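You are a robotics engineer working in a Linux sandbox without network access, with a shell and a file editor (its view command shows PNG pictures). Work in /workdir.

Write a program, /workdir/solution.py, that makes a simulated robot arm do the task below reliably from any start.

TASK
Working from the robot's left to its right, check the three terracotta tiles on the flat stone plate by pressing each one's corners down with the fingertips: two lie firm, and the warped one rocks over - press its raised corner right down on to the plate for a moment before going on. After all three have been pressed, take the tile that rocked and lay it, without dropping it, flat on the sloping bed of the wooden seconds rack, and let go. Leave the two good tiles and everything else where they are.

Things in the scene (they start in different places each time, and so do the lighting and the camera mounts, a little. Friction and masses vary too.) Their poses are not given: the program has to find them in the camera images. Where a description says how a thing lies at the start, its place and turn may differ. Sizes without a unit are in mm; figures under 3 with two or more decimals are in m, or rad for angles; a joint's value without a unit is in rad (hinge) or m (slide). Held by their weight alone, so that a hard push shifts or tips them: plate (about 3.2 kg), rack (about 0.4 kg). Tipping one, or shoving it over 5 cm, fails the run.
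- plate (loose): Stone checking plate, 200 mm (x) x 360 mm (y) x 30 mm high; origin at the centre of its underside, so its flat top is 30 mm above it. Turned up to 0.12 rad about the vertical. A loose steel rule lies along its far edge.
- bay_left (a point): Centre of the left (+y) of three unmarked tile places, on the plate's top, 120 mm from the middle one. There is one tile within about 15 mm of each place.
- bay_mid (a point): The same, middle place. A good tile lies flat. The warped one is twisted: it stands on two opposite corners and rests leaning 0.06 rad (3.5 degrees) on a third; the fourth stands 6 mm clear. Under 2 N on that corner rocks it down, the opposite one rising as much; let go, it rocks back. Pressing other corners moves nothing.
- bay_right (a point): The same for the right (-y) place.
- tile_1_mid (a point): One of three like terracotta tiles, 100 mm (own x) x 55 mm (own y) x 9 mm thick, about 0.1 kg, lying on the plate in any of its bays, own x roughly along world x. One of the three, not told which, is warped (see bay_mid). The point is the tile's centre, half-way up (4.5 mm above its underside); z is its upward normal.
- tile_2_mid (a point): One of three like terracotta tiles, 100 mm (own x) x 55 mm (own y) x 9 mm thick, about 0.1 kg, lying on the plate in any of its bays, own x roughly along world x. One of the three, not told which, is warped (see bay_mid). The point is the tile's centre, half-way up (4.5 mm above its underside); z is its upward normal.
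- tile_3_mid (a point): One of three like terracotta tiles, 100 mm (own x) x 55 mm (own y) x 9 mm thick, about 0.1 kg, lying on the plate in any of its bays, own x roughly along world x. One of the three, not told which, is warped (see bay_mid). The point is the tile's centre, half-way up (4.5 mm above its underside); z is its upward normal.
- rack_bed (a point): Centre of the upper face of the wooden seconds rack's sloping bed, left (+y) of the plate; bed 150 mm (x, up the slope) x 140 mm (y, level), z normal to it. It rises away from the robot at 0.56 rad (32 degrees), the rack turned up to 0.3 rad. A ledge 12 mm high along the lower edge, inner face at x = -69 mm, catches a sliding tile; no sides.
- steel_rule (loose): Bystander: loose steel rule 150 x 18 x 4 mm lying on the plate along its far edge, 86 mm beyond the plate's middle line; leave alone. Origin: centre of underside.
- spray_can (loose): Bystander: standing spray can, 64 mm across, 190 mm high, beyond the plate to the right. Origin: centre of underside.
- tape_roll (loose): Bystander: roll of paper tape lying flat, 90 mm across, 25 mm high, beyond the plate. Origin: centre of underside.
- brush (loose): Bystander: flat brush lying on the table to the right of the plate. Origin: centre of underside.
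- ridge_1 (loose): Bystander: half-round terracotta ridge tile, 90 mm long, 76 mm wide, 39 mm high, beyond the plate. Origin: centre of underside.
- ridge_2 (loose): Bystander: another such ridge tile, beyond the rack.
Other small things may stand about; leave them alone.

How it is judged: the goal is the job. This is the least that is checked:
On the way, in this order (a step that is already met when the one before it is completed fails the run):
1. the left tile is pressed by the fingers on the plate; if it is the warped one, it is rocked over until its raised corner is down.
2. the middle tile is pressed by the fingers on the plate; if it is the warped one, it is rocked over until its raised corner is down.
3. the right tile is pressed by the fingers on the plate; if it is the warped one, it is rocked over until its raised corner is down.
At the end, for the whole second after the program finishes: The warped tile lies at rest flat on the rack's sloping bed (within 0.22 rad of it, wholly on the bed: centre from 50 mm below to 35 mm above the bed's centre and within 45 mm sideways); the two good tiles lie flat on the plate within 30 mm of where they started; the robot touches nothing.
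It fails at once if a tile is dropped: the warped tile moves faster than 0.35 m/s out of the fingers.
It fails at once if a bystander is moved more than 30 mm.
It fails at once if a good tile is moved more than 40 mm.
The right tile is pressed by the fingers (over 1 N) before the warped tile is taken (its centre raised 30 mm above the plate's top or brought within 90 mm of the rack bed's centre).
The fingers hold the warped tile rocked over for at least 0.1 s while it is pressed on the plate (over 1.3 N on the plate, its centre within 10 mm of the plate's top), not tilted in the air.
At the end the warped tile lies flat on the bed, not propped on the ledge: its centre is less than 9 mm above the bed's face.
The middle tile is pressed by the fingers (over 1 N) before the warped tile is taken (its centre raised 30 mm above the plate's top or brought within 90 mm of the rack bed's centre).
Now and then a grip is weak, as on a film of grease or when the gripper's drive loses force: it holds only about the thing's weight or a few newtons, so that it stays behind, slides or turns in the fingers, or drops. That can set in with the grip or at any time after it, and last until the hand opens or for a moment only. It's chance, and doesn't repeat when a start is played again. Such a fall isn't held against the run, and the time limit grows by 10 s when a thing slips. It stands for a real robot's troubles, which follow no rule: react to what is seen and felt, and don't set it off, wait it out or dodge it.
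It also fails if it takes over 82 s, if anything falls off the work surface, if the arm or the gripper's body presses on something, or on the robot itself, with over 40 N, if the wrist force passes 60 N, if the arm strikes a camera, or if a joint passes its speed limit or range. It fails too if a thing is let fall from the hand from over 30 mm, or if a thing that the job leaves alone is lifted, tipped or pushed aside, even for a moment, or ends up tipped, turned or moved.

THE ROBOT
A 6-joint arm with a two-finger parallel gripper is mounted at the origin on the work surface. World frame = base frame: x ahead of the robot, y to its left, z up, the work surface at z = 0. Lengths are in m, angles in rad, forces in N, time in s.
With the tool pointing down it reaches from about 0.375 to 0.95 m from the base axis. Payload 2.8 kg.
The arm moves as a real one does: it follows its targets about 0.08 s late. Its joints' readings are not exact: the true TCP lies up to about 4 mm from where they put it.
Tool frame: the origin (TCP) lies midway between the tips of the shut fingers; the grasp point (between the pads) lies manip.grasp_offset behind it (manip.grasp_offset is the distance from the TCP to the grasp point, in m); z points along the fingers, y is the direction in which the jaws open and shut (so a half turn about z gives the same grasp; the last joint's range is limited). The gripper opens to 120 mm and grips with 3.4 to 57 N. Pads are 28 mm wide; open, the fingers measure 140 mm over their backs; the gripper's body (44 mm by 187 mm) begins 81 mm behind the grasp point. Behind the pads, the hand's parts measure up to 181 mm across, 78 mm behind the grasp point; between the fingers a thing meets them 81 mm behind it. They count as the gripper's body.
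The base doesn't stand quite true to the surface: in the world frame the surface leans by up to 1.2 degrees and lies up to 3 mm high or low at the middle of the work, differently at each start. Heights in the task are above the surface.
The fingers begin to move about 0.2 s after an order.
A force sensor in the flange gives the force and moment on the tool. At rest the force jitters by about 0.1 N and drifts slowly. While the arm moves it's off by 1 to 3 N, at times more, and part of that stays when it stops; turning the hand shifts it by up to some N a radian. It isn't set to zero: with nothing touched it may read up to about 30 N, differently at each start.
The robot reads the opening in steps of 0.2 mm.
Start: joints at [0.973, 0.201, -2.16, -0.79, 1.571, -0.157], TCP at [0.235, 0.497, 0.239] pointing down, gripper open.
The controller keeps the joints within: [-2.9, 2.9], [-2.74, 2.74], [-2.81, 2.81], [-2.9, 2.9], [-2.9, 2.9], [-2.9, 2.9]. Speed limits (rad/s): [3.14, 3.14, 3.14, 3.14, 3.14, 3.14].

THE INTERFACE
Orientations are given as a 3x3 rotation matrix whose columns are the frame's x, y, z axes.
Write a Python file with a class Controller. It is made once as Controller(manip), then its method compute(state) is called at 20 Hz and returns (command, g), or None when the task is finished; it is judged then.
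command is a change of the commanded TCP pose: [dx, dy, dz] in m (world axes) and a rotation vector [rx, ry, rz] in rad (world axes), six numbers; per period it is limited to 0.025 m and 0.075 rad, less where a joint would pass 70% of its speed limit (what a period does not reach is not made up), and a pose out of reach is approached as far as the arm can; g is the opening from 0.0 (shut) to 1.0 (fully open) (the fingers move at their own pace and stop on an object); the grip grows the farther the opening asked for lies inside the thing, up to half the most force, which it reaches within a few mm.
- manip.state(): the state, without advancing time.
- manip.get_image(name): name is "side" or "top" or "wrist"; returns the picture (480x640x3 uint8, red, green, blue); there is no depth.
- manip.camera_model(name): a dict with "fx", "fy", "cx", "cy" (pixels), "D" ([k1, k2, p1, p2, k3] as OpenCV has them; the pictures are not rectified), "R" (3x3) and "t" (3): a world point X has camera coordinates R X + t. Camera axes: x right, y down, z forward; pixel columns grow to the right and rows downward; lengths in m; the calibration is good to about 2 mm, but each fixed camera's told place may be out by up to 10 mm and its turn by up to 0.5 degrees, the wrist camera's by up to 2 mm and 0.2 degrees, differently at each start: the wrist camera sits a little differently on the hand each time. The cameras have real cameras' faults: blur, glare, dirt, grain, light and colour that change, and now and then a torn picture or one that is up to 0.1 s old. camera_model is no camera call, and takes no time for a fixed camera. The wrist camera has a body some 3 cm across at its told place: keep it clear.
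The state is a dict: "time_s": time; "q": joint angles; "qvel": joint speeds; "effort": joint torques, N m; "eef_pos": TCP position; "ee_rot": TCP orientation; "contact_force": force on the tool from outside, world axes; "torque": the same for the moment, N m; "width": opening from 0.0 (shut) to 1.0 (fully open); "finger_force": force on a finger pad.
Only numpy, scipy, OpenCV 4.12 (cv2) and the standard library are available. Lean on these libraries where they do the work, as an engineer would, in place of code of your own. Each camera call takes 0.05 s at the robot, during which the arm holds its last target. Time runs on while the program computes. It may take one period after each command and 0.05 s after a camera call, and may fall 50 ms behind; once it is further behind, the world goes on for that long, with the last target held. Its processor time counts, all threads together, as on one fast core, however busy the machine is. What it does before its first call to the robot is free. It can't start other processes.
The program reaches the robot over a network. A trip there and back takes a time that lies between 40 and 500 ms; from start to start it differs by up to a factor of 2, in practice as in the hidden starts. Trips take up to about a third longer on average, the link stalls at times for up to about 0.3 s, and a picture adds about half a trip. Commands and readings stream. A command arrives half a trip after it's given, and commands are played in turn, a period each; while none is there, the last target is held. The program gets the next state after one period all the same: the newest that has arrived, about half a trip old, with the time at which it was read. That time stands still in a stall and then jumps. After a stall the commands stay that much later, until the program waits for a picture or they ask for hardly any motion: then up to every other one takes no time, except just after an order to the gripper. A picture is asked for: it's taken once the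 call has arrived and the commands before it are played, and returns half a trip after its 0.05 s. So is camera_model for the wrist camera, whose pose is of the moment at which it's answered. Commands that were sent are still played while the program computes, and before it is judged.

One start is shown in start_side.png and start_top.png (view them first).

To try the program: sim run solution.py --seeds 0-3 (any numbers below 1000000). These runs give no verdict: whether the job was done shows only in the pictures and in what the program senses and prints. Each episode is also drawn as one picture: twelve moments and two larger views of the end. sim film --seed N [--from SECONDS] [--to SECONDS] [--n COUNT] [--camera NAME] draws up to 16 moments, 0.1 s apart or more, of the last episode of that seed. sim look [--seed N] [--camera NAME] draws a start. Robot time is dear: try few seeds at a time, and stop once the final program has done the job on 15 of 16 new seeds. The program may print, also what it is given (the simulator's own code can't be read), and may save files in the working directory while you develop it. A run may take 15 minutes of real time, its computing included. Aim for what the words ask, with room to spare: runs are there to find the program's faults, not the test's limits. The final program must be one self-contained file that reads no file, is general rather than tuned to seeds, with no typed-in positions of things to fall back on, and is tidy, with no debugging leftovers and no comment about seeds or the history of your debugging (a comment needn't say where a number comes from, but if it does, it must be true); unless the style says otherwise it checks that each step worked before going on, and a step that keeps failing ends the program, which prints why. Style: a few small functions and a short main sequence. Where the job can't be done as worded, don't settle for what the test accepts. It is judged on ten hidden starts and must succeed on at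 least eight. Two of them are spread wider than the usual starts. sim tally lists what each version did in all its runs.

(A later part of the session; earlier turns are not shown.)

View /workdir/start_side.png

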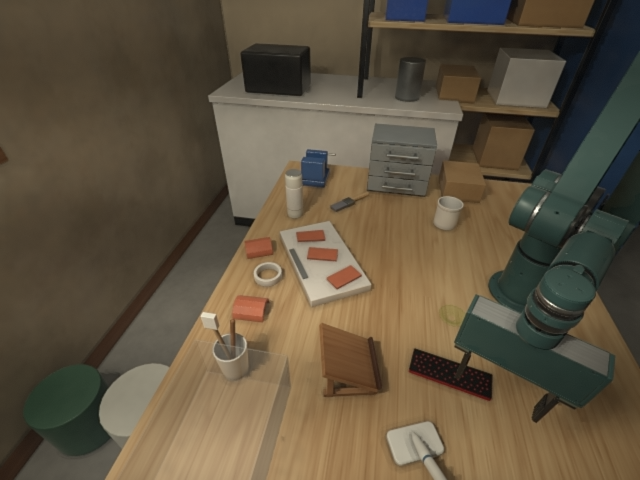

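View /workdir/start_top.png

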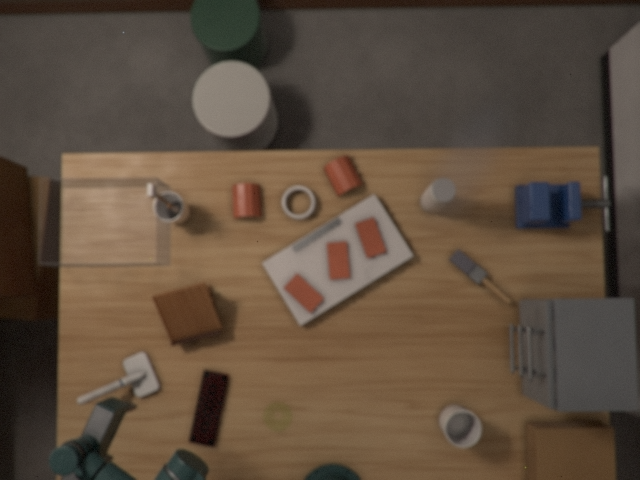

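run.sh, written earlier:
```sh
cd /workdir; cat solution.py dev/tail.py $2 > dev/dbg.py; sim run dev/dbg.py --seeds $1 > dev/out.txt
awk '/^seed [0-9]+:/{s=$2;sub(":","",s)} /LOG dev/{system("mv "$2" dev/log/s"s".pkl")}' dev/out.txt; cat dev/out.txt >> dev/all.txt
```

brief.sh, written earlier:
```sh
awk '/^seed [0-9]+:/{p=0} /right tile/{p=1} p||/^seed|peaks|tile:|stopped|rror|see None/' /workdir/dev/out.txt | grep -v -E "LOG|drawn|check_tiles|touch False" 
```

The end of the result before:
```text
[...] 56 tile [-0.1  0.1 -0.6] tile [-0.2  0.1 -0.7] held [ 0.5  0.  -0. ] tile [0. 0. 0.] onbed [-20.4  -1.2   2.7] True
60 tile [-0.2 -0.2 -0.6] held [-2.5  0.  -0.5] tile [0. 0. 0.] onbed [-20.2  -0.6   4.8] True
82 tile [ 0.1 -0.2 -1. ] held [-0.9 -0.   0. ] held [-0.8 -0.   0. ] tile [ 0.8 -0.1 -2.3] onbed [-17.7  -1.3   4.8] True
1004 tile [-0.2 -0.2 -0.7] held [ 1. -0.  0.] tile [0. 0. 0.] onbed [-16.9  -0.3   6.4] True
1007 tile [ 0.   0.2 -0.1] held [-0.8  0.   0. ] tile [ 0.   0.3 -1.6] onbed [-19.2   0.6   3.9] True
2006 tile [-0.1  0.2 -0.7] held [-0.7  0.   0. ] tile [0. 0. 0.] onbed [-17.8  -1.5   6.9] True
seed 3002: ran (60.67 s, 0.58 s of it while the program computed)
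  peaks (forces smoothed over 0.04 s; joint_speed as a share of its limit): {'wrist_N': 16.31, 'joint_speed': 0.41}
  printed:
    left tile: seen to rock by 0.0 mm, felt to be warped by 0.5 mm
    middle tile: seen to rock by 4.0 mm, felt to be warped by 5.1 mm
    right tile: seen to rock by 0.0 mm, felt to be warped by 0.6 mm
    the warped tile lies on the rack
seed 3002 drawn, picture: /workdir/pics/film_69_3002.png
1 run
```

```bash
cd /workdir; sim run solution.py --seeds 4000-4007 | tee dev/f4.txt | grep -v -E "drawn|printed"; python3 dev/ends.py dev/f4.txt
```

View /workdir/dev/a.png

```text
seed 4000: ran (60.58 s, 0.61 s of it while the program computed)
  peaks (forces smoothed over 0.04 s; joint_speed as a share of its limit): {'wrist_N': 13.9, 'joint_speed': 0.46}
    left tile: seen to rock by 0.0 mm, felt to be warped by 0.3 mm
    middle tile: seen to rock by 5.5 mm, felt to be warped by 4.0 mm
    right tile: seen to rock by 0.5 mm, felt to be warped by 0.1 mm
    the warped tile lies on the rack
seed 4001: ran (70.73 s, 0.53 s of it while the program computed)
  peaks (forces smoothed over 0.04 s; joint_speed as a share of its limit): {'wrist_N': 13.57, 'joint_speed': 0.41}
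    left tile: seen to rock by 3.6 mm, felt to be warped by 6.6 mm
    middle tile: seen to rock by 0.9 mm, felt to be warped by 0.1 mm
    right tile: seen to rock by 1.0 mm, felt to be warped by 0.1 mm
    stopped: time is up, and the tile has not been seen lying on the rack
seed 4002: ran (59.75 s, 0.4 s of it while the program computed)
  peaks (forces smoothed over 0.04 s; joint_speed as a share of its limit): {'wrist_N': 19.3, 'joint_speed': 0.45}
    left tile: seen to rock by 0.0 mm, felt to be warped by 0.4 mm
    middle tile: seen to rock by 5.0 mm, felt to be warped by 5.1 mm
    right tile: seen to rock by 0.0 mm, felt to be warped by 0.1 mm
    the warped tile lies on the rack
seed 4003: ran (58.41 s, 0.38 s of it while the program computed)
  peaks (forces smoothed over 0.04 s; joint_speed as a share of its limit): {'wrist_N': 20.14, 'joint_speed': 0.31}
    left tile: seen to rock by 6.0 mm, felt to be warped by 5.0 mm
    middle tile: seen to rock by 0.6 mm, felt to be warped by 0.2 mm
    right tile: seen to rock by 0.2 mm, felt to be warped by 0.0 mm
    the warped tile lies on the rack
seed 4004: ran (60.6 s, 0.45 s of it while the program computed)
  peaks (forces smoothed over 0.04 s; joint_speed as a share of its limit): {'wrist_N': 14.96, 'joint_speed': 0.4}
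    left tile: seen to rock by 0.3 mm, felt to be warped by 0.1 mm
    middle tile: seen to rock by 4.3 mm, felt to be warped by 4.8 mm
    right tile: seen to rock by 0.8 mm, felt to be warped by 0.1 mm
    the warped tile lies on the rack
seed 4005: ran (59.77 s, 0.54 s of it while the program computed)
  peaks (forces smoothed over 0.04 s; joint_speed as a share of its limit): {'wrist_N': 11.41, 'joint_speed': 0.31}
    left tile: seen to rock by 0.1 mm, felt to be warped by 0.9 mm
    middle tile: seen to rock by 0.0 mm, felt to be warped by 0.8 mm
    right tile: seen to rock by 3.3 mm, felt to be warped by 4.1 mm
    the warped tile lies on the rack
seed 4006: ran (62.97 s, 0.47 s of it while the program computed)
  peaks (forces smoothed over 0.04 s; joint_speed as a share of its limit): {'wrist_N': 12.15, 'joint_speed': 0.47}
    left tile: seen to rock by 0.8 mm, felt to be warped by 0.3 mm
    middle tile: seen to rock by 3.4 mm, felt to be warped by 6.0 mm
    right tile: seen to rock by 1.0 mm, felt to be warped by 0.0 mm
    the warped tile lies on the rack
seed 4007: ran (58.69 s, 0.53 s of it while the program computed)
  peaks (forces smoothed over 0.04 s; joint_speed as a share of its limit): {'wrist_N': 17.85, 'joint_speed': 0.35}
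    left tile: seen to rock by 0.5 mm, felt to be warped by 0.1 mm
    middle tile: seen to rock by 3.9 mm, felt to be warped by 7.8 mm
    right tile: seen to rock by 1.0 mm, felt to be warped by 0.2 mm
    the warped tile lies on the rack
8 run
```

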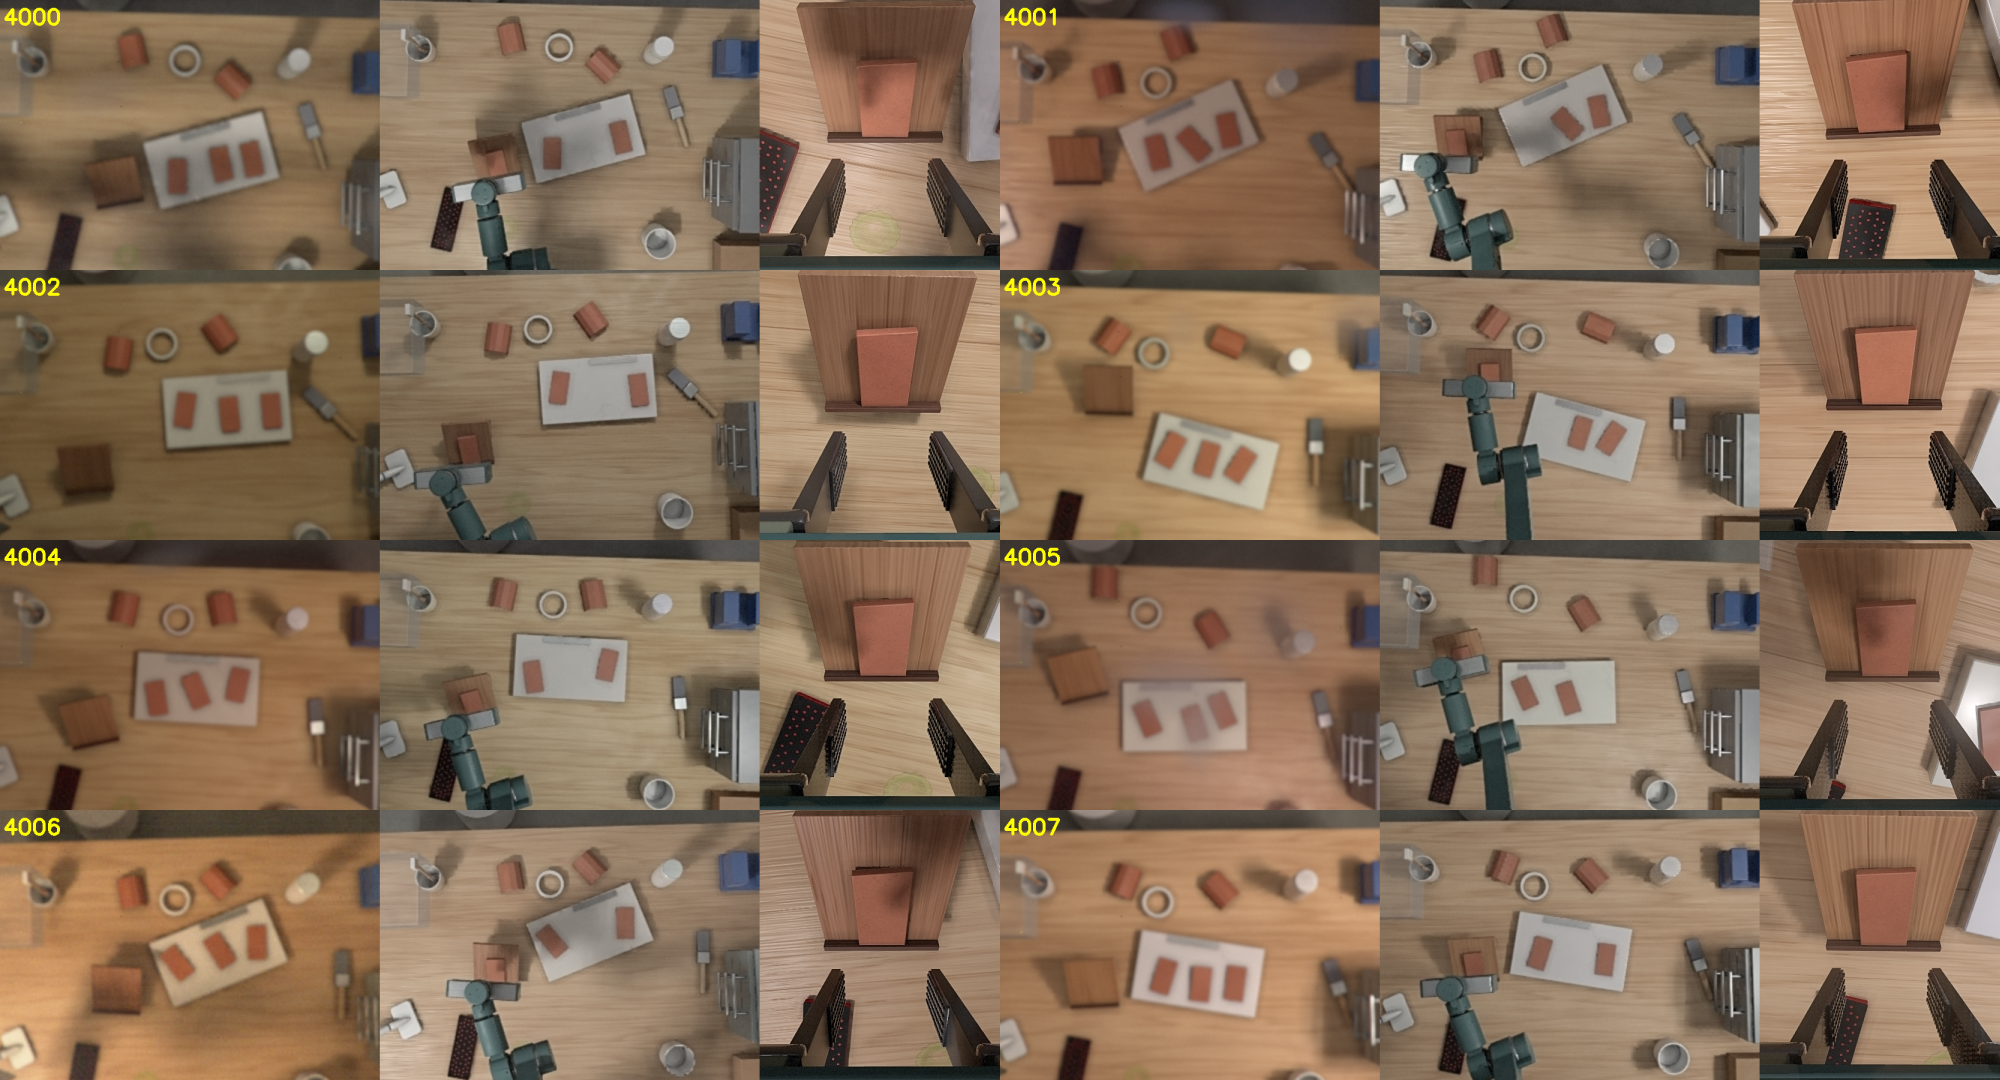

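```bash
cd /workdir; bash dev/run.sh 4001; bash dev/brief.sh; python3 dev/t10.py 4001; python3 dev/show.py 4001:18,19,-1
```

View /workdir/dev/a.png

```text
seed 4001: ran (61.8 s, 0.44 s of it while the program computed)
  peaks (forces smoothed over 0.04 s; joint_speed as a share of its limit): {'wrist_N': 13.01, 'joint_speed': 0.41}
    left tile: seen to rock by 3.8 mm, felt to be warped by 7.5 mm
    middle tile: seen to rock by 0.7 mm, felt to be warped by 0.6 mm
    right tile: seen to rock by 1.5 mm, felt to be warped by 0.2 mm
    46.8 see <[556.6  63.6  34.3] ypr[256.9   0.    0. ]> pic17
    49.6 touch True tcp [556.2  63.6  30.9] w 71.1 ff 5.0
    50.2 pick <[-1.  -0.   4.5] ypr[0.3 0.2 0.5]> tcp [557.6  63.8  30.9] w 54.6 ff 28.6
    54.0 see <[-1.5 -0.   4.5] ypr[0.3 0.2 0.5]> pic18
    54.0 carry <[-1.5 -0.   4.5] ypr[0.3 0.2 0.5]> tcp [514.7 294.   89.8] w 54.6 ff 28.5
    57.0 touch True tcp [515.2 295.1  71.5] w 54.6 ff 28.5
    57.0 lay <[529.  294.5  80.2] ypr[  40. -560.   -0.]> pic18
    60.4 see <[511.1 292.3  72.7] ypr[  21.7 -559.9    9.7]> pic19
    the warped tile lies on the rack
1 run
4001 tile [0. 0. 0.] held [-0.3  0.  -0. ] tile [0. 0. 0.] onbed [-19.2  -1.4   3.3] True
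```

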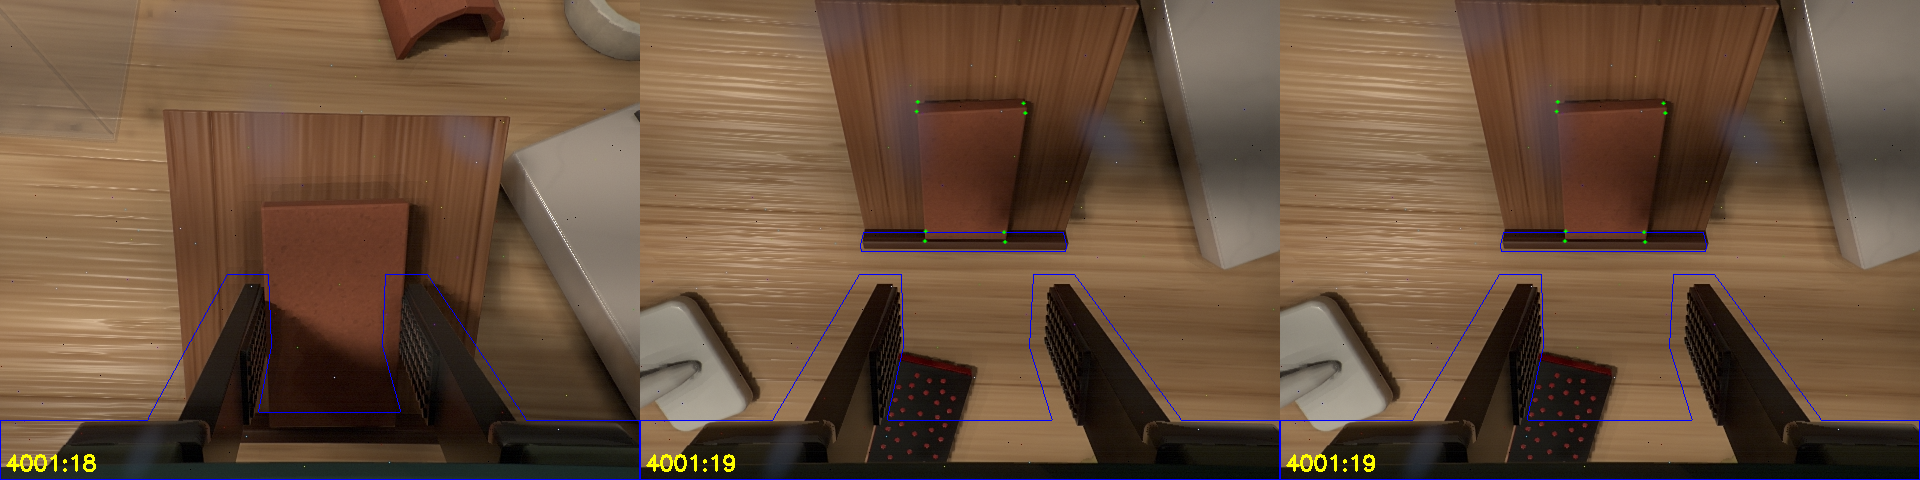

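```bash
cd /workdir; cp $(grep "seed 4001 drawn" dev/f4.txt | awk '{print $NF}') dev/b.png; python3 - <<'E'
import sys;sys.path.insert(0,'dev')
from show import *
L,V,E=load(4001);e=E[-1];v=V[e[0]];a=[Pose(*x) for x in e[2]];rng=np.random.default_rng(0)
for k in range(14):
    n=View(np.clip(v.im*rng.uniform(.6,1.5,1)*rng.uniform(.9,1.1,3)+rng.normal(0,3,v.im.shape),0,255).astype(np.uint8),v.model,v.camera);n.free=v.free
    r=see_tile(n,Pose(a[0].p+rng.normal(0,.001,3),a[0].R),a[1]);q=r and relative(r,a[1]);print(r and (q.p*1000,rotvec(q.R)*1000,lies_on(r,a[1])))
E
```

View /workdir/dev/b.png

```text
(array([-18.9,  -1.4,   4. ]), array([  0. ,  -0. , -14.3]), np.True_)
(array([-18.7,  -1.4,   3.9]), array([  0. ,  -0. , -13.2]), np.True_)
(array([-18.4,  -1.2,   4.9]), array([  0. ,  -0. , -10.6]), np.True_)
(array([-19.1,  -1.4,   3.5]), array([  0. ,  -0. , -16.1]), np.True_)
(array([-19.2,  -1.5,   3.9]), array([  0. ,  -0. , -12.9]), np.True_)
(array([-18.9,  -1.4,   3.7]), array([  0.,  -0., -17.]), np.True_)
(array([-18.8,  -1.4,   3.7]), array([  0. ,  -0. , -14.2]), np.True_)
(array([-17.9,  -1.2,   5.6]), array([ 0. , -0. , -7.1]), np.True_)
(array([-18.3,  -1.6,   4.7]), array([ 0. , -0. , -3.2]), np.True_)
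(array([-19.1,  -1.5,   3.6]), array([  0. ,  -0. , -10.7]), np.True_)
(array([-18.6,  -1.3,   3.8]), array([  0. ,  -0. , -12.2]), np.True_)
(array([-20.4,  -1.7,   4.6]), array([180. , 104.5, -50.5]), np.False_)
(array([-18.6,  -1.4,   3.9]), array([  0. ,  -0. , -15.6]), np.True_)
(array([-19.1,  -1.4,   3.9]), array([  0. ,  -0. , -14.7]), np.True_)
```

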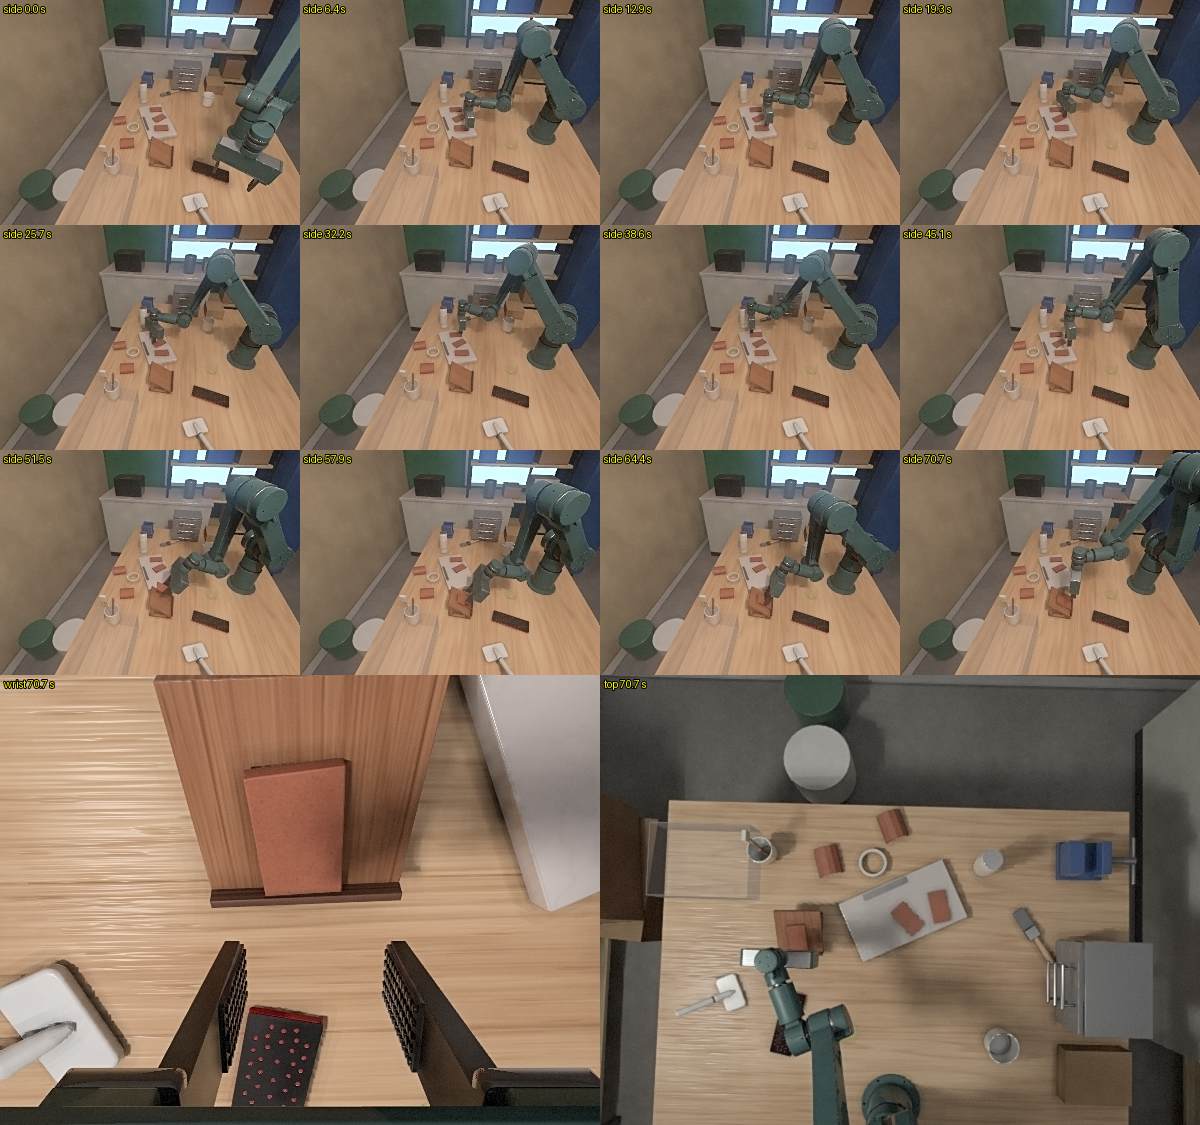

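```bash
cd /workdir; PYTHONPATH=dev python3 - <<'E'
from ed import *
rep('''    on_wood = on_bed or on_bench
    return rough and (fit_tile(view, rough, 0.01, FLAT, on_wood) or fit_tile(view, rough, 0.01, 0.15, on_wood))''','''    if on_bed:      # against the bed's like colour the outline is too faint to tell a lean
        return rough and fit_tile(view, rough, 0.01, FLAT, True)
    return rough and (fit_tile(view, rough, 0.01, FLAT, on_bench) or fit_tile(view, rough, 0.01, 0.15, on_bench))''')
rep("< 2.5) > 0.8 else","< 2.5) > (0.7 if on_wood else 0.8) else")
save()
E
OMP_NUM_THREADS=1 python3 dev/t10.py 3 5 7 8 11 56 60 1004 2006 4001 | sed 's/ .*onbed//'; md5sum solution.py; sim run solution.py --seeds 5000-5007 | tee dev/f5.txt | grep -v -E "drawn|printed"; python3 dev/ends.py dev/f5.txt
```

View /workdir/dev/a.png

```text
3 [-22.8  -1.2   3.7] True
5 [-20.7  -3.2   1.8] True
7 [-21.5  -4.4   4.6] True
8 [-38.4   2.1   6.6] True
11 [-19.2  -3.    6.7] True
56 [-20.4  -1.2   2.7] True
60 [-20.2  -0.6   4.8] True
1004 [-16.9  -0.3   6.4] True
2006 [-17.8  -1.5   6.9] True
4001 [-19.2  -1.4   3.3] True
718b9ab96c93c2b58894c2703ae9085c  solution.py
seed 5000: ran (57.05 s, 0.45 s of it while the program computed)
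  peaks (forces smoothed over 0.04 s; joint_speed as a share of its limit): {'wrist_N': 12.3, 'joint_speed': 0.37}
    left tile: seen to rock by 0.0 mm, felt to be warped by 0.4 mm
    middle tile: seen to rock by 0.7 mm, felt to be warped by 0.1 mm
    right tile: seen to rock by 5.2 mm, felt to be warped by 5.4 mm
    the warped tile lies on the rack
seed 5001: ran (59.0 s, 0.54 s of it while the program computed)
  peaks (forces smoothed over 0.04 s; joint_speed as a share of its limit): {'wrist_N': 16.26, 'joint_speed': 0.51}
    left tile: seen to rock by 0.2 mm, felt to be warped by 0.3 mm
    middle tile: seen to rock by 5.0 mm, felt to be warped by 5.9 mm
    right tile: seen to rock by 3.1 mm, felt to be warped by 0.9 mm
    the warped tile lies on the rack
seed 5002: ran (58.2 s, 0.47 s of it while the program computed)
  peaks (forces smoothed over 0.04 s; joint_speed as a share of its limit): {'wrist_N': 19.09, 'joint_speed': 0.37}
    left tile: seen to rock by 0.8 mm, felt to be warped by 0.1 mm
    middle tile: seen to rock by 3.6 mm, felt to be warped by 3.3 mm
    right tile: seen to rock by 0.9 mm, felt to be warped by 0.4 mm
    the warped tile lies on the rack
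seed 5003: ran (60.23 s, 0.52 s of it while the program computed)
  peaks (forces smoothed over 0.04 s; joint_speed as a share of its limit): {'wrist_N': 15.02, 'joint_speed': 0.43}
    left tile: seen to rock by 0.0 mm, felt to be warped by 0.0 mm
    middle tile: seen to rock by 0.6 mm, felt to be warped by 0.2 mm
    right tile: seen to rock by 4.4 mm, felt to be warped by 6.0 mm
    the warped tile lies on the rack
seed 5004: ran (64.64 s, 0.53 s of it while the program computed)
  peaks (forces smoothed over 0.04 s; joint_speed as a share of its limit): {'wrist_N': 18.76, 'joint_speed': 0.47}
    left tile: seen to rock by 0.0 mm, felt to be warped by 0.3 mm
    middle tile: seen to rock by 0.0 mm, felt to be warped by 0.7 mm
    right tile: seen to rock by 4.5 mm, felt to be warped by 4.5 mm
    the warped tile lies on the rack
seed 5005: ran (59.95 s, 0.6 s of it while the program computed)
  peaks (forces smoothed over 0.04 s; joint_speed as a share of its limit): {'wrist_N': 8.93, 'joint_speed': 0.3}
    left tile: seen to rock by 0.1 mm, felt to be warped by 0.2 mm
    middle tile: seen to rock by 1.1 mm, felt to be warped by 0.6 mm
    right tile: seen to rock by 5.3 mm, felt to be warped by 5.6 mm
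    the warped tile lies on the rack
seed 5006: ran (62.83 s, 0.62 s of it while the program computed)
  peaks (forces smoothed over 0.04 s; joint_speed as a share of its limit): {'wrist_N': 13.29, 'joint_speed': 0.45}
    left tile: seen to rock by 0.5 mm, felt to be warped by 0.5 mm
    middle tile: seen to rock by 0.8 mm, felt to be warped by 0.8 mm
    right tile: seen to rock by 1.0 mm, felt to be warped by 4.7 mm
    the warped tile lies on the rack
seed 5007: ran (70.91 s, 0.51 s of it while the program computed)
  peaks (forces smoothed over 0.04 s; joint_speed as a share of its limit): {'wrist_N': 12.57, 'joint_speed': 0.51}
    left tile: seen to rock by 8.0 mm, felt to be warped by 6.1 mm
    middle tile: seen to rock by 1.1 mm, felt to be warped by 0.1 mm
    right tile: seen to rock by 1.4 mm, felt to be warped by 0.0 mm
    the tile slipped from the fingers
    the warped tile lies on the rack
8 run
```

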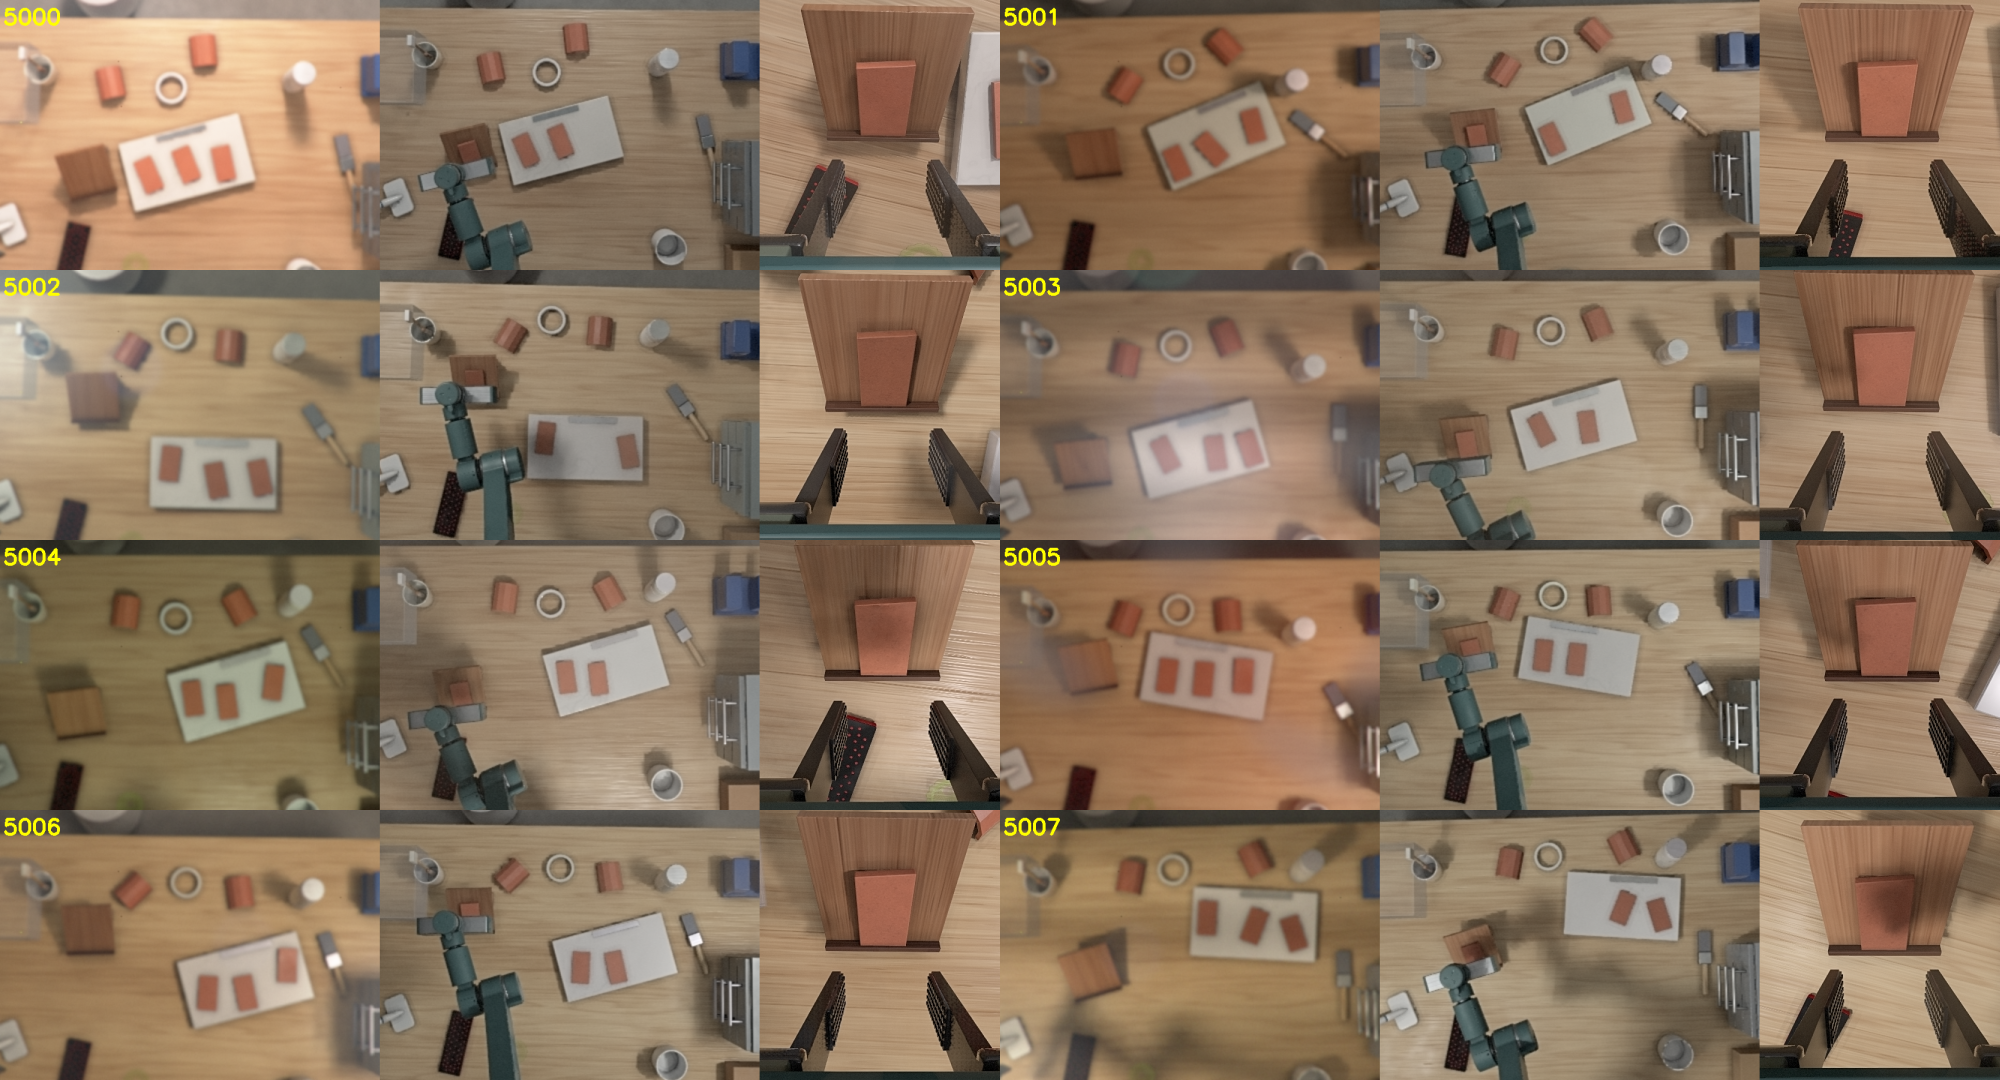

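```bash
cd /workdir; cp $(sim film --seed 5006 --from 33 --to 45 --n 16 --camera wrist | awk '{print $NF}') dev/c.png; python3 - <<'E'
import cv2,re,numpy as np
f=re.search(r'seed 5006 drawn, picture: (\S+)',open('dev/f5.txt').read())[1]
cv2.imwrite('dev/b.png',np.vstack([cv2.imread('dev/c.png'),cv2.resize(cv2.imread(f)[755:815,200:420],(1200,327),interpolation=cv2.INTER_CUBIC)]))
E
sim run solution.py --seeds 5008-5015 | tee dev/f6.txt | grep -v -E "drawn|printed"; python3 dev/ends.py dev/f6.txt; md5sum solution.py; wc -l solution.py; sim tally | tail -30
```

View /workdir/dev/a.png

View /workdir/dev/b.png

```text
seed 5008: ran (65.23 s, 0.51 s of it while the program computed)
  peaks (forces smoothed over 0.04 s; joint_speed as a share of its limit): {'wrist_N': 19.75, 'joint_speed': 0.44}
    left tile: seen to rock by 0.8 mm, felt to be warped by 0.2 mm
    middle tile: seen to rock by 5.4 mm, felt to be warped by 6.8 mm
    right tile: seen to rock by 0.4 mm, felt to be warped by 1.2 mm
    the warped tile lies on the rack
seed 5009: ran (57.48 s, 0.57 s of it while the program computed)
  peaks (forces smoothed over 0.04 s; joint_speed as a share of its limit): {'wrist_N': 20.29, 'joint_speed': 0.39}
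    left tile: seen to rock by 0.2 mm, felt to be warped by 0.4 mm
    middle tile: seen to rock by 4.8 mm, felt to be warped by 4.5 mm
    right tile: seen to rock by 0.5 mm, felt to be warped by 0.3 mm
    the warped tile lies on the rack
seed 5010: ran (59.92 s, 0.47 s of it while the program computed)
  peaks (forces smoothed over 0.04 s; joint_speed as a share of its limit): {'wrist_N': 14.15, 'joint_speed': 0.4}
    left tile: seen to rock by 0.3 mm, felt to be warped by 0.1 mm
    middle tile: seen to rock by 4.8 mm, felt to be warped by 5.3 mm
    right tile: seen to rock by 1.5 mm, felt to be warped by 0.1 mm
    the warped tile lies on the rack
seed 5011: ran (60.2 s, 0.62 s of it while the program computed)
  peaks (forces smoothed over 0.04 s; joint_speed as a share of its limit): {'wrist_N': 15.03, 'joint_speed': 0.41}
    left tile: seen to rock by 3.8 mm, felt to be warped by 4.5 mm
    middle tile: seen to rock by 0.7 mm, felt to be warped by 0.3 mm
    right tile: seen to rock by 0.8 mm, felt to be warped by 0.0 mm
    the warped tile lies on the rack
seed 5012: ran (55.18 s, 0.61 s of it while the program computed)
  peaks (forces smoothed over 0.04 s; joint_speed as a share of its limit): {'wrist_N': 17.93, 'joint_speed': 0.3}
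    left tile: seen to rock by 0.5 mm, felt to be warped by 0.4 mm
    middle tile: seen to rock by 0.4 mm, felt to be warped by 0.0 mm
    right tile: seen to rock by 5.1 mm, felt to be warped by 5.0 mm
    the warped tile lies on the rack
seed 5013: ran (63.24 s, 0.63 s of it while the program computed)
  peaks (forces smoothed over 0.04 s; joint_speed as a share of its limit): {'wrist_N': 11.62, 'joint_speed': 0.4}
    left tile: seen to rock by 0.4 mm, felt to be warped by 0.4 mm
    middle tile: seen to rock by 0.3 mm, felt to be warped by 0.2 mm
    right tile: seen to rock by 4.6 mm, felt to be warped by 5.3 mm
    the warped tile lies on the rack
seed 5014: ran (60.56 s, 0.56 s of it while the program computed)
  peaks (forces smoothed over 0.04 s; joint_speed as a share of its limit): {'wrist_N': 23.12, 'joint_speed': 0.47}
    left tile: seen to rock by 0.8 mm, felt to be warped by 0.1 mm
    middle tile: seen to rock by 4.4 mm, felt to be warped by 5.2 mm
    right tile: seen to rock by 0.4 mm, felt to be warped by 0.4 mm
    the warped tile lies on the rack
seed 5015: stopped at 38.86 s: the arm or the gripper's body pressed on something with over 40 N (gripper body/arm wrist3 on small_parts_drawer0_c6) (38.86 s, 0.41 s of it while the program computed)
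  peaks (forces smoothed over 0.04 s; joint_speed as a share of its limit): {'wrist_N': 42.65, 'joint_speed': 0.6}
    left tile: seen to rock by 0.5 mm, felt to be warped by 0.2 mm
    middle tile: seen to rock by 3.1 mm, felt to be warped by 4.1 mm
8 run
718b9ab96c93c2b58894c2703ae9085c  solution.py
664 solution.py
versions 1-12: 29 runs
version 13, solution.py: 8 runs, on seeds 1000-1007; peak wrist force 22 N, highest fall 4 mm, largest shift of a thing to be left alone 11 mm
version 14, dev/dbg.py: 2 runs, on seeds 1004,1007; peak wrist force 20 N, highest fall 4 mm, largest shift of a thing to be left alone 6 mm
version 15, dev/dbg.py: 3 runs, on seeds 18,56,1004; peak wrist force 22 N, highest fall 0 mm, largest shift of a thing to be left alone 7 mm
version 16, solution.py: 8 runs, on seeds 2000-2007; peak wrist force 18 N, highest fall 1 mm, largest shift of a thing to be left alone 7 mm
version 17, dev/dbg.py: 1 runs, on seeds 2006; peak wrist force 15 N, highest fall 0 mm, largest shift of a thing to be left alone 3 mm
version 18, dev/dbg.py: 4 runs, on seeds 28,56,1004,2006; peak wrist force 21 N, highest fall 0 mm, largest shift of a thing to be left alone 7 mm
version 19, dev/dbg.py: 4 runs, on seeds 28,60,1004,2006; peak wrist force 20 N, highest fall 0 mm, largest shift of a thing to be left alone 6 mm
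version 20, solution.py: 8 runs, on seeds 3000-3007; peak wrist force 19 N, highest fall 0 mm, largest shift of a thing to be left alone 8 mm
version 21, dev/dbg.py: 1 runs, on seeds 3002; peak wrist force 2 N, highest fall 0 mm, largest shift of a thing to be left alone 0 mm
version 22, solution.py: 9 runs, on seeds 3002,4000-4007; peak wrist force 20 N, highest fall 0 mm, largest shift of a thing to be left alone 10 mm
version 23, dev/dbg.py: 1 runs, on seeds 4001; peak wrist force 13 N, highest fall 0 mm, largest shift of a thing to be left alone 4 mm
version 24, solution.py as it stands: 16 runs, on seeds 5000-5015; peak wrist force 43 N, highest fall 0 mm, largest shift of a thing to be left alone 8 mm
```

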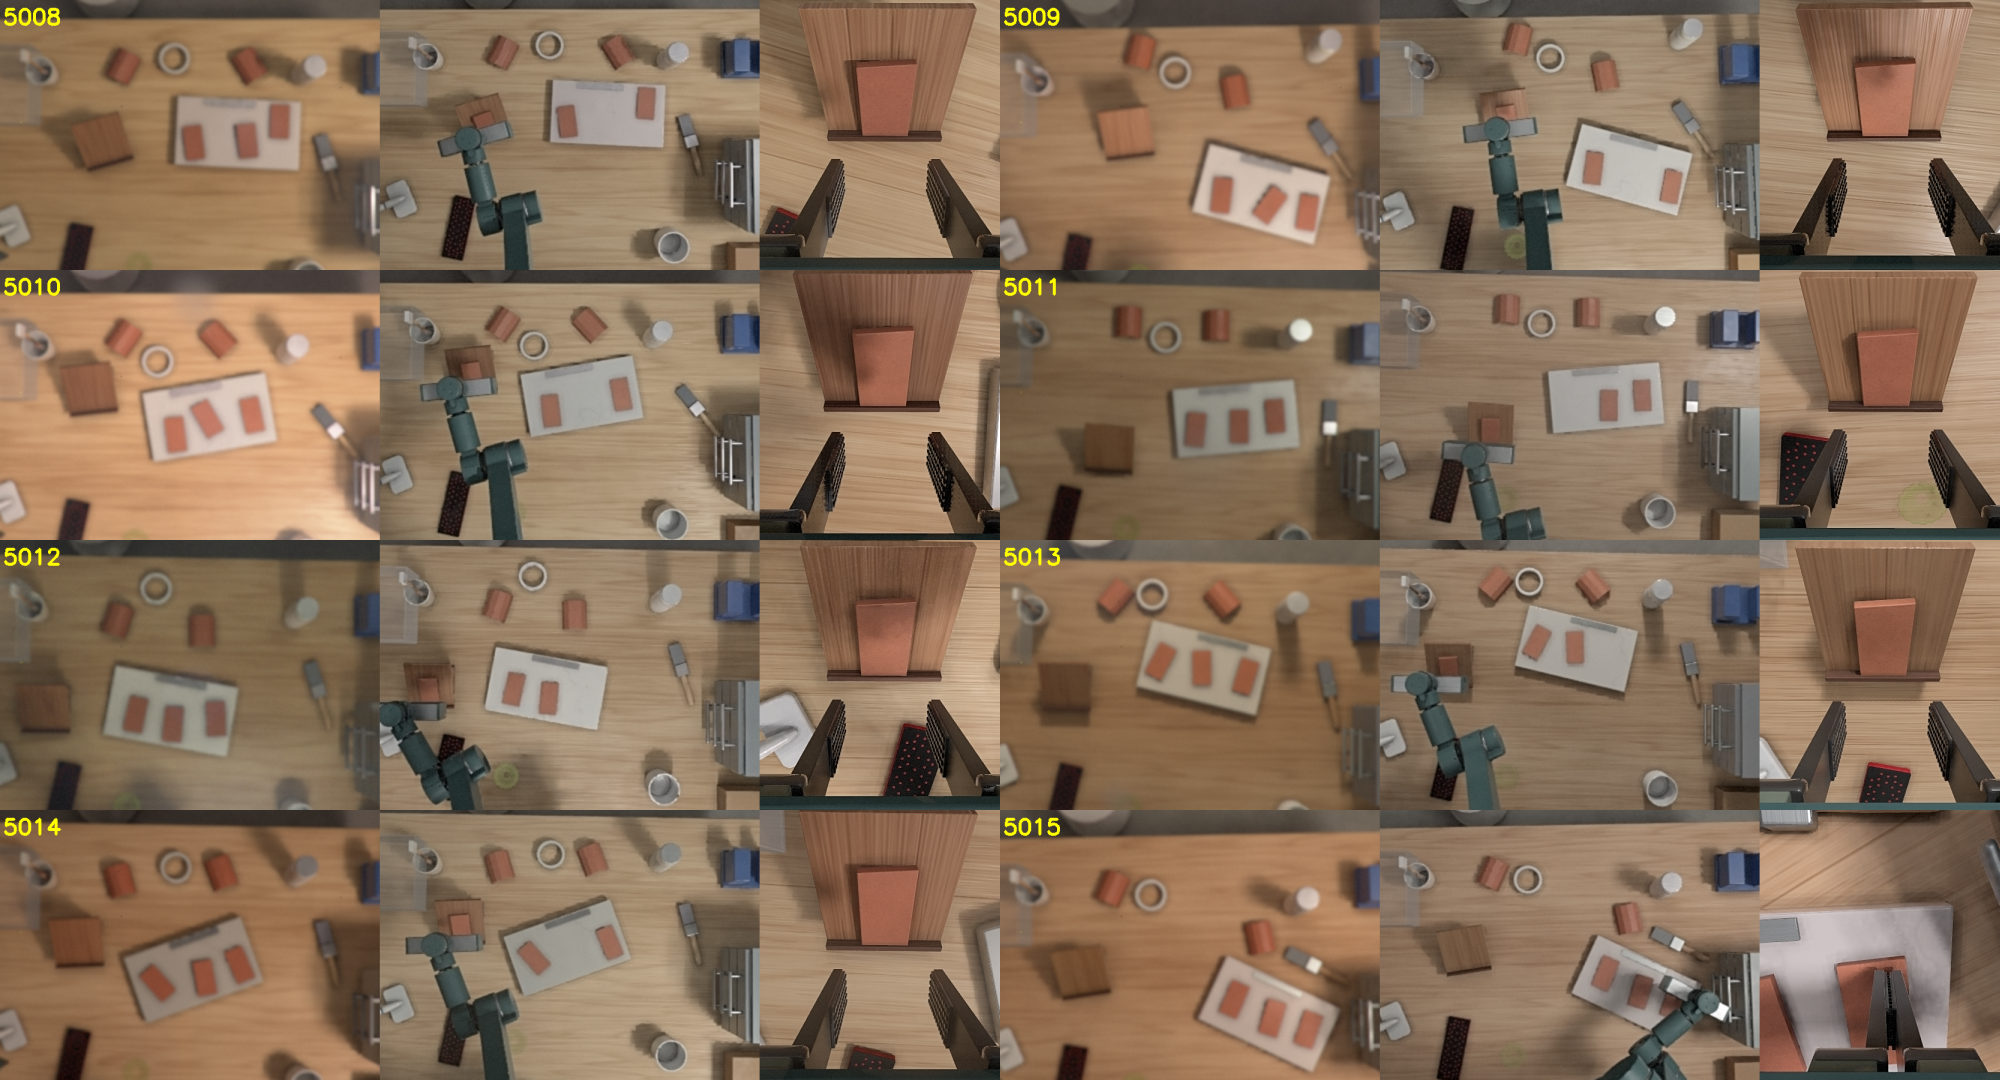

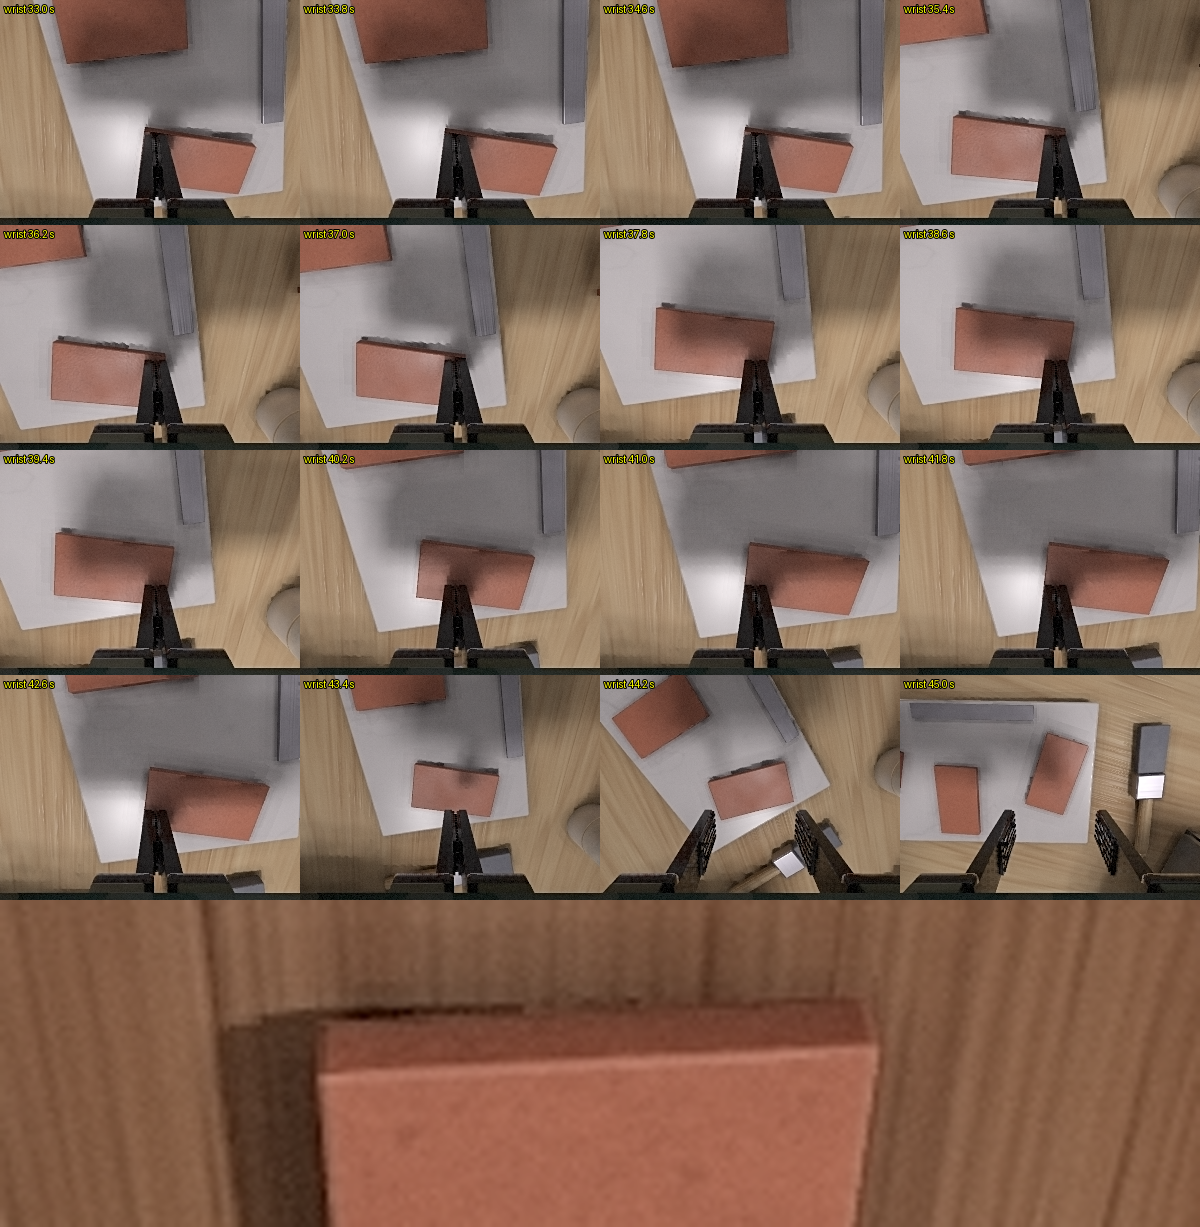

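```bash
cd /workdir && md5sum solution.py && wc -l solution.py && sim tally | tail -12
```

```text
718b9ab96c93c2b58894c2703ae9085c  solution.py
664 solution.py
version 13, solution.py: 8 runs, on seeds 1000-1007; peak wrist force 22 N, highest fall 4 mm, largest shift of a thing to be left alone 11 mm
version 14, dev/dbg.py: 2 runs, on seeds 1004,1007; peak wrist force 20 N, highest fall 4 mm, largest shift of a thing to be left alone 6 mm
version 15, dev/dbg.py: 3 runs, on seeds 18,56,1004; peak wrist force 22 N, highest fall 0 mm, largest shift of a thing to be left alone 7 mm
version 16, solution.py: 8 runs, on seeds 2000-2007; peak wrist force 18 N, highest fall 1 mm, largest shift of a thing to be left alone 7 mm
version 17, dev/dbg.py: 1 runs, on seeds 2006; peak wrist force 15 N, highest fall 0 mm, largest shift of a thing to be left alone 3 mm
version 18, dev/dbg.py: 4 runs, on seeds 28,56,1004,2006; peak wrist force 21 N, highest fall 0 mm, largest shift of a thing to be left alone 7 mm
version 19, dev/dbg.py: 4 runs, on seeds 28,60,1004,2006; peak wrist force 20 N, highest fall 0 mm, largest shift of a thing to be left alone 6 mm
version 20, solution.py: 8 runs, on seeds 3000-3007; peak wrist force 19 N, highest fall 0 mm, largest shift of a thing to be left alone 8 mm
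version 21, dev/dbg.py: 1 runs, on seeds 3002; peak wrist force 2 N, highest fall 0 mm, largest shift of a thing to be left alone 0 mm
version 22, solution.py: 9 runs, on seeds 3002,4000-4007; peak wrist force 20 N, highest fall 0 mm, largest shift of a thing to be left alone 10 mm
version 23, dev/dbg.py: 1 runs, on seeds 4001; peak wrist force 13 N, highest fall 0 mm, largest shift of a thing to be left alone 4 mm
version 24, solution.py as it stands: 16 runs, on seeds 5000-5015; peak wrist force 43 N, highest fall 0 mm, largest shift of a thing to be left alone 8 mm
```

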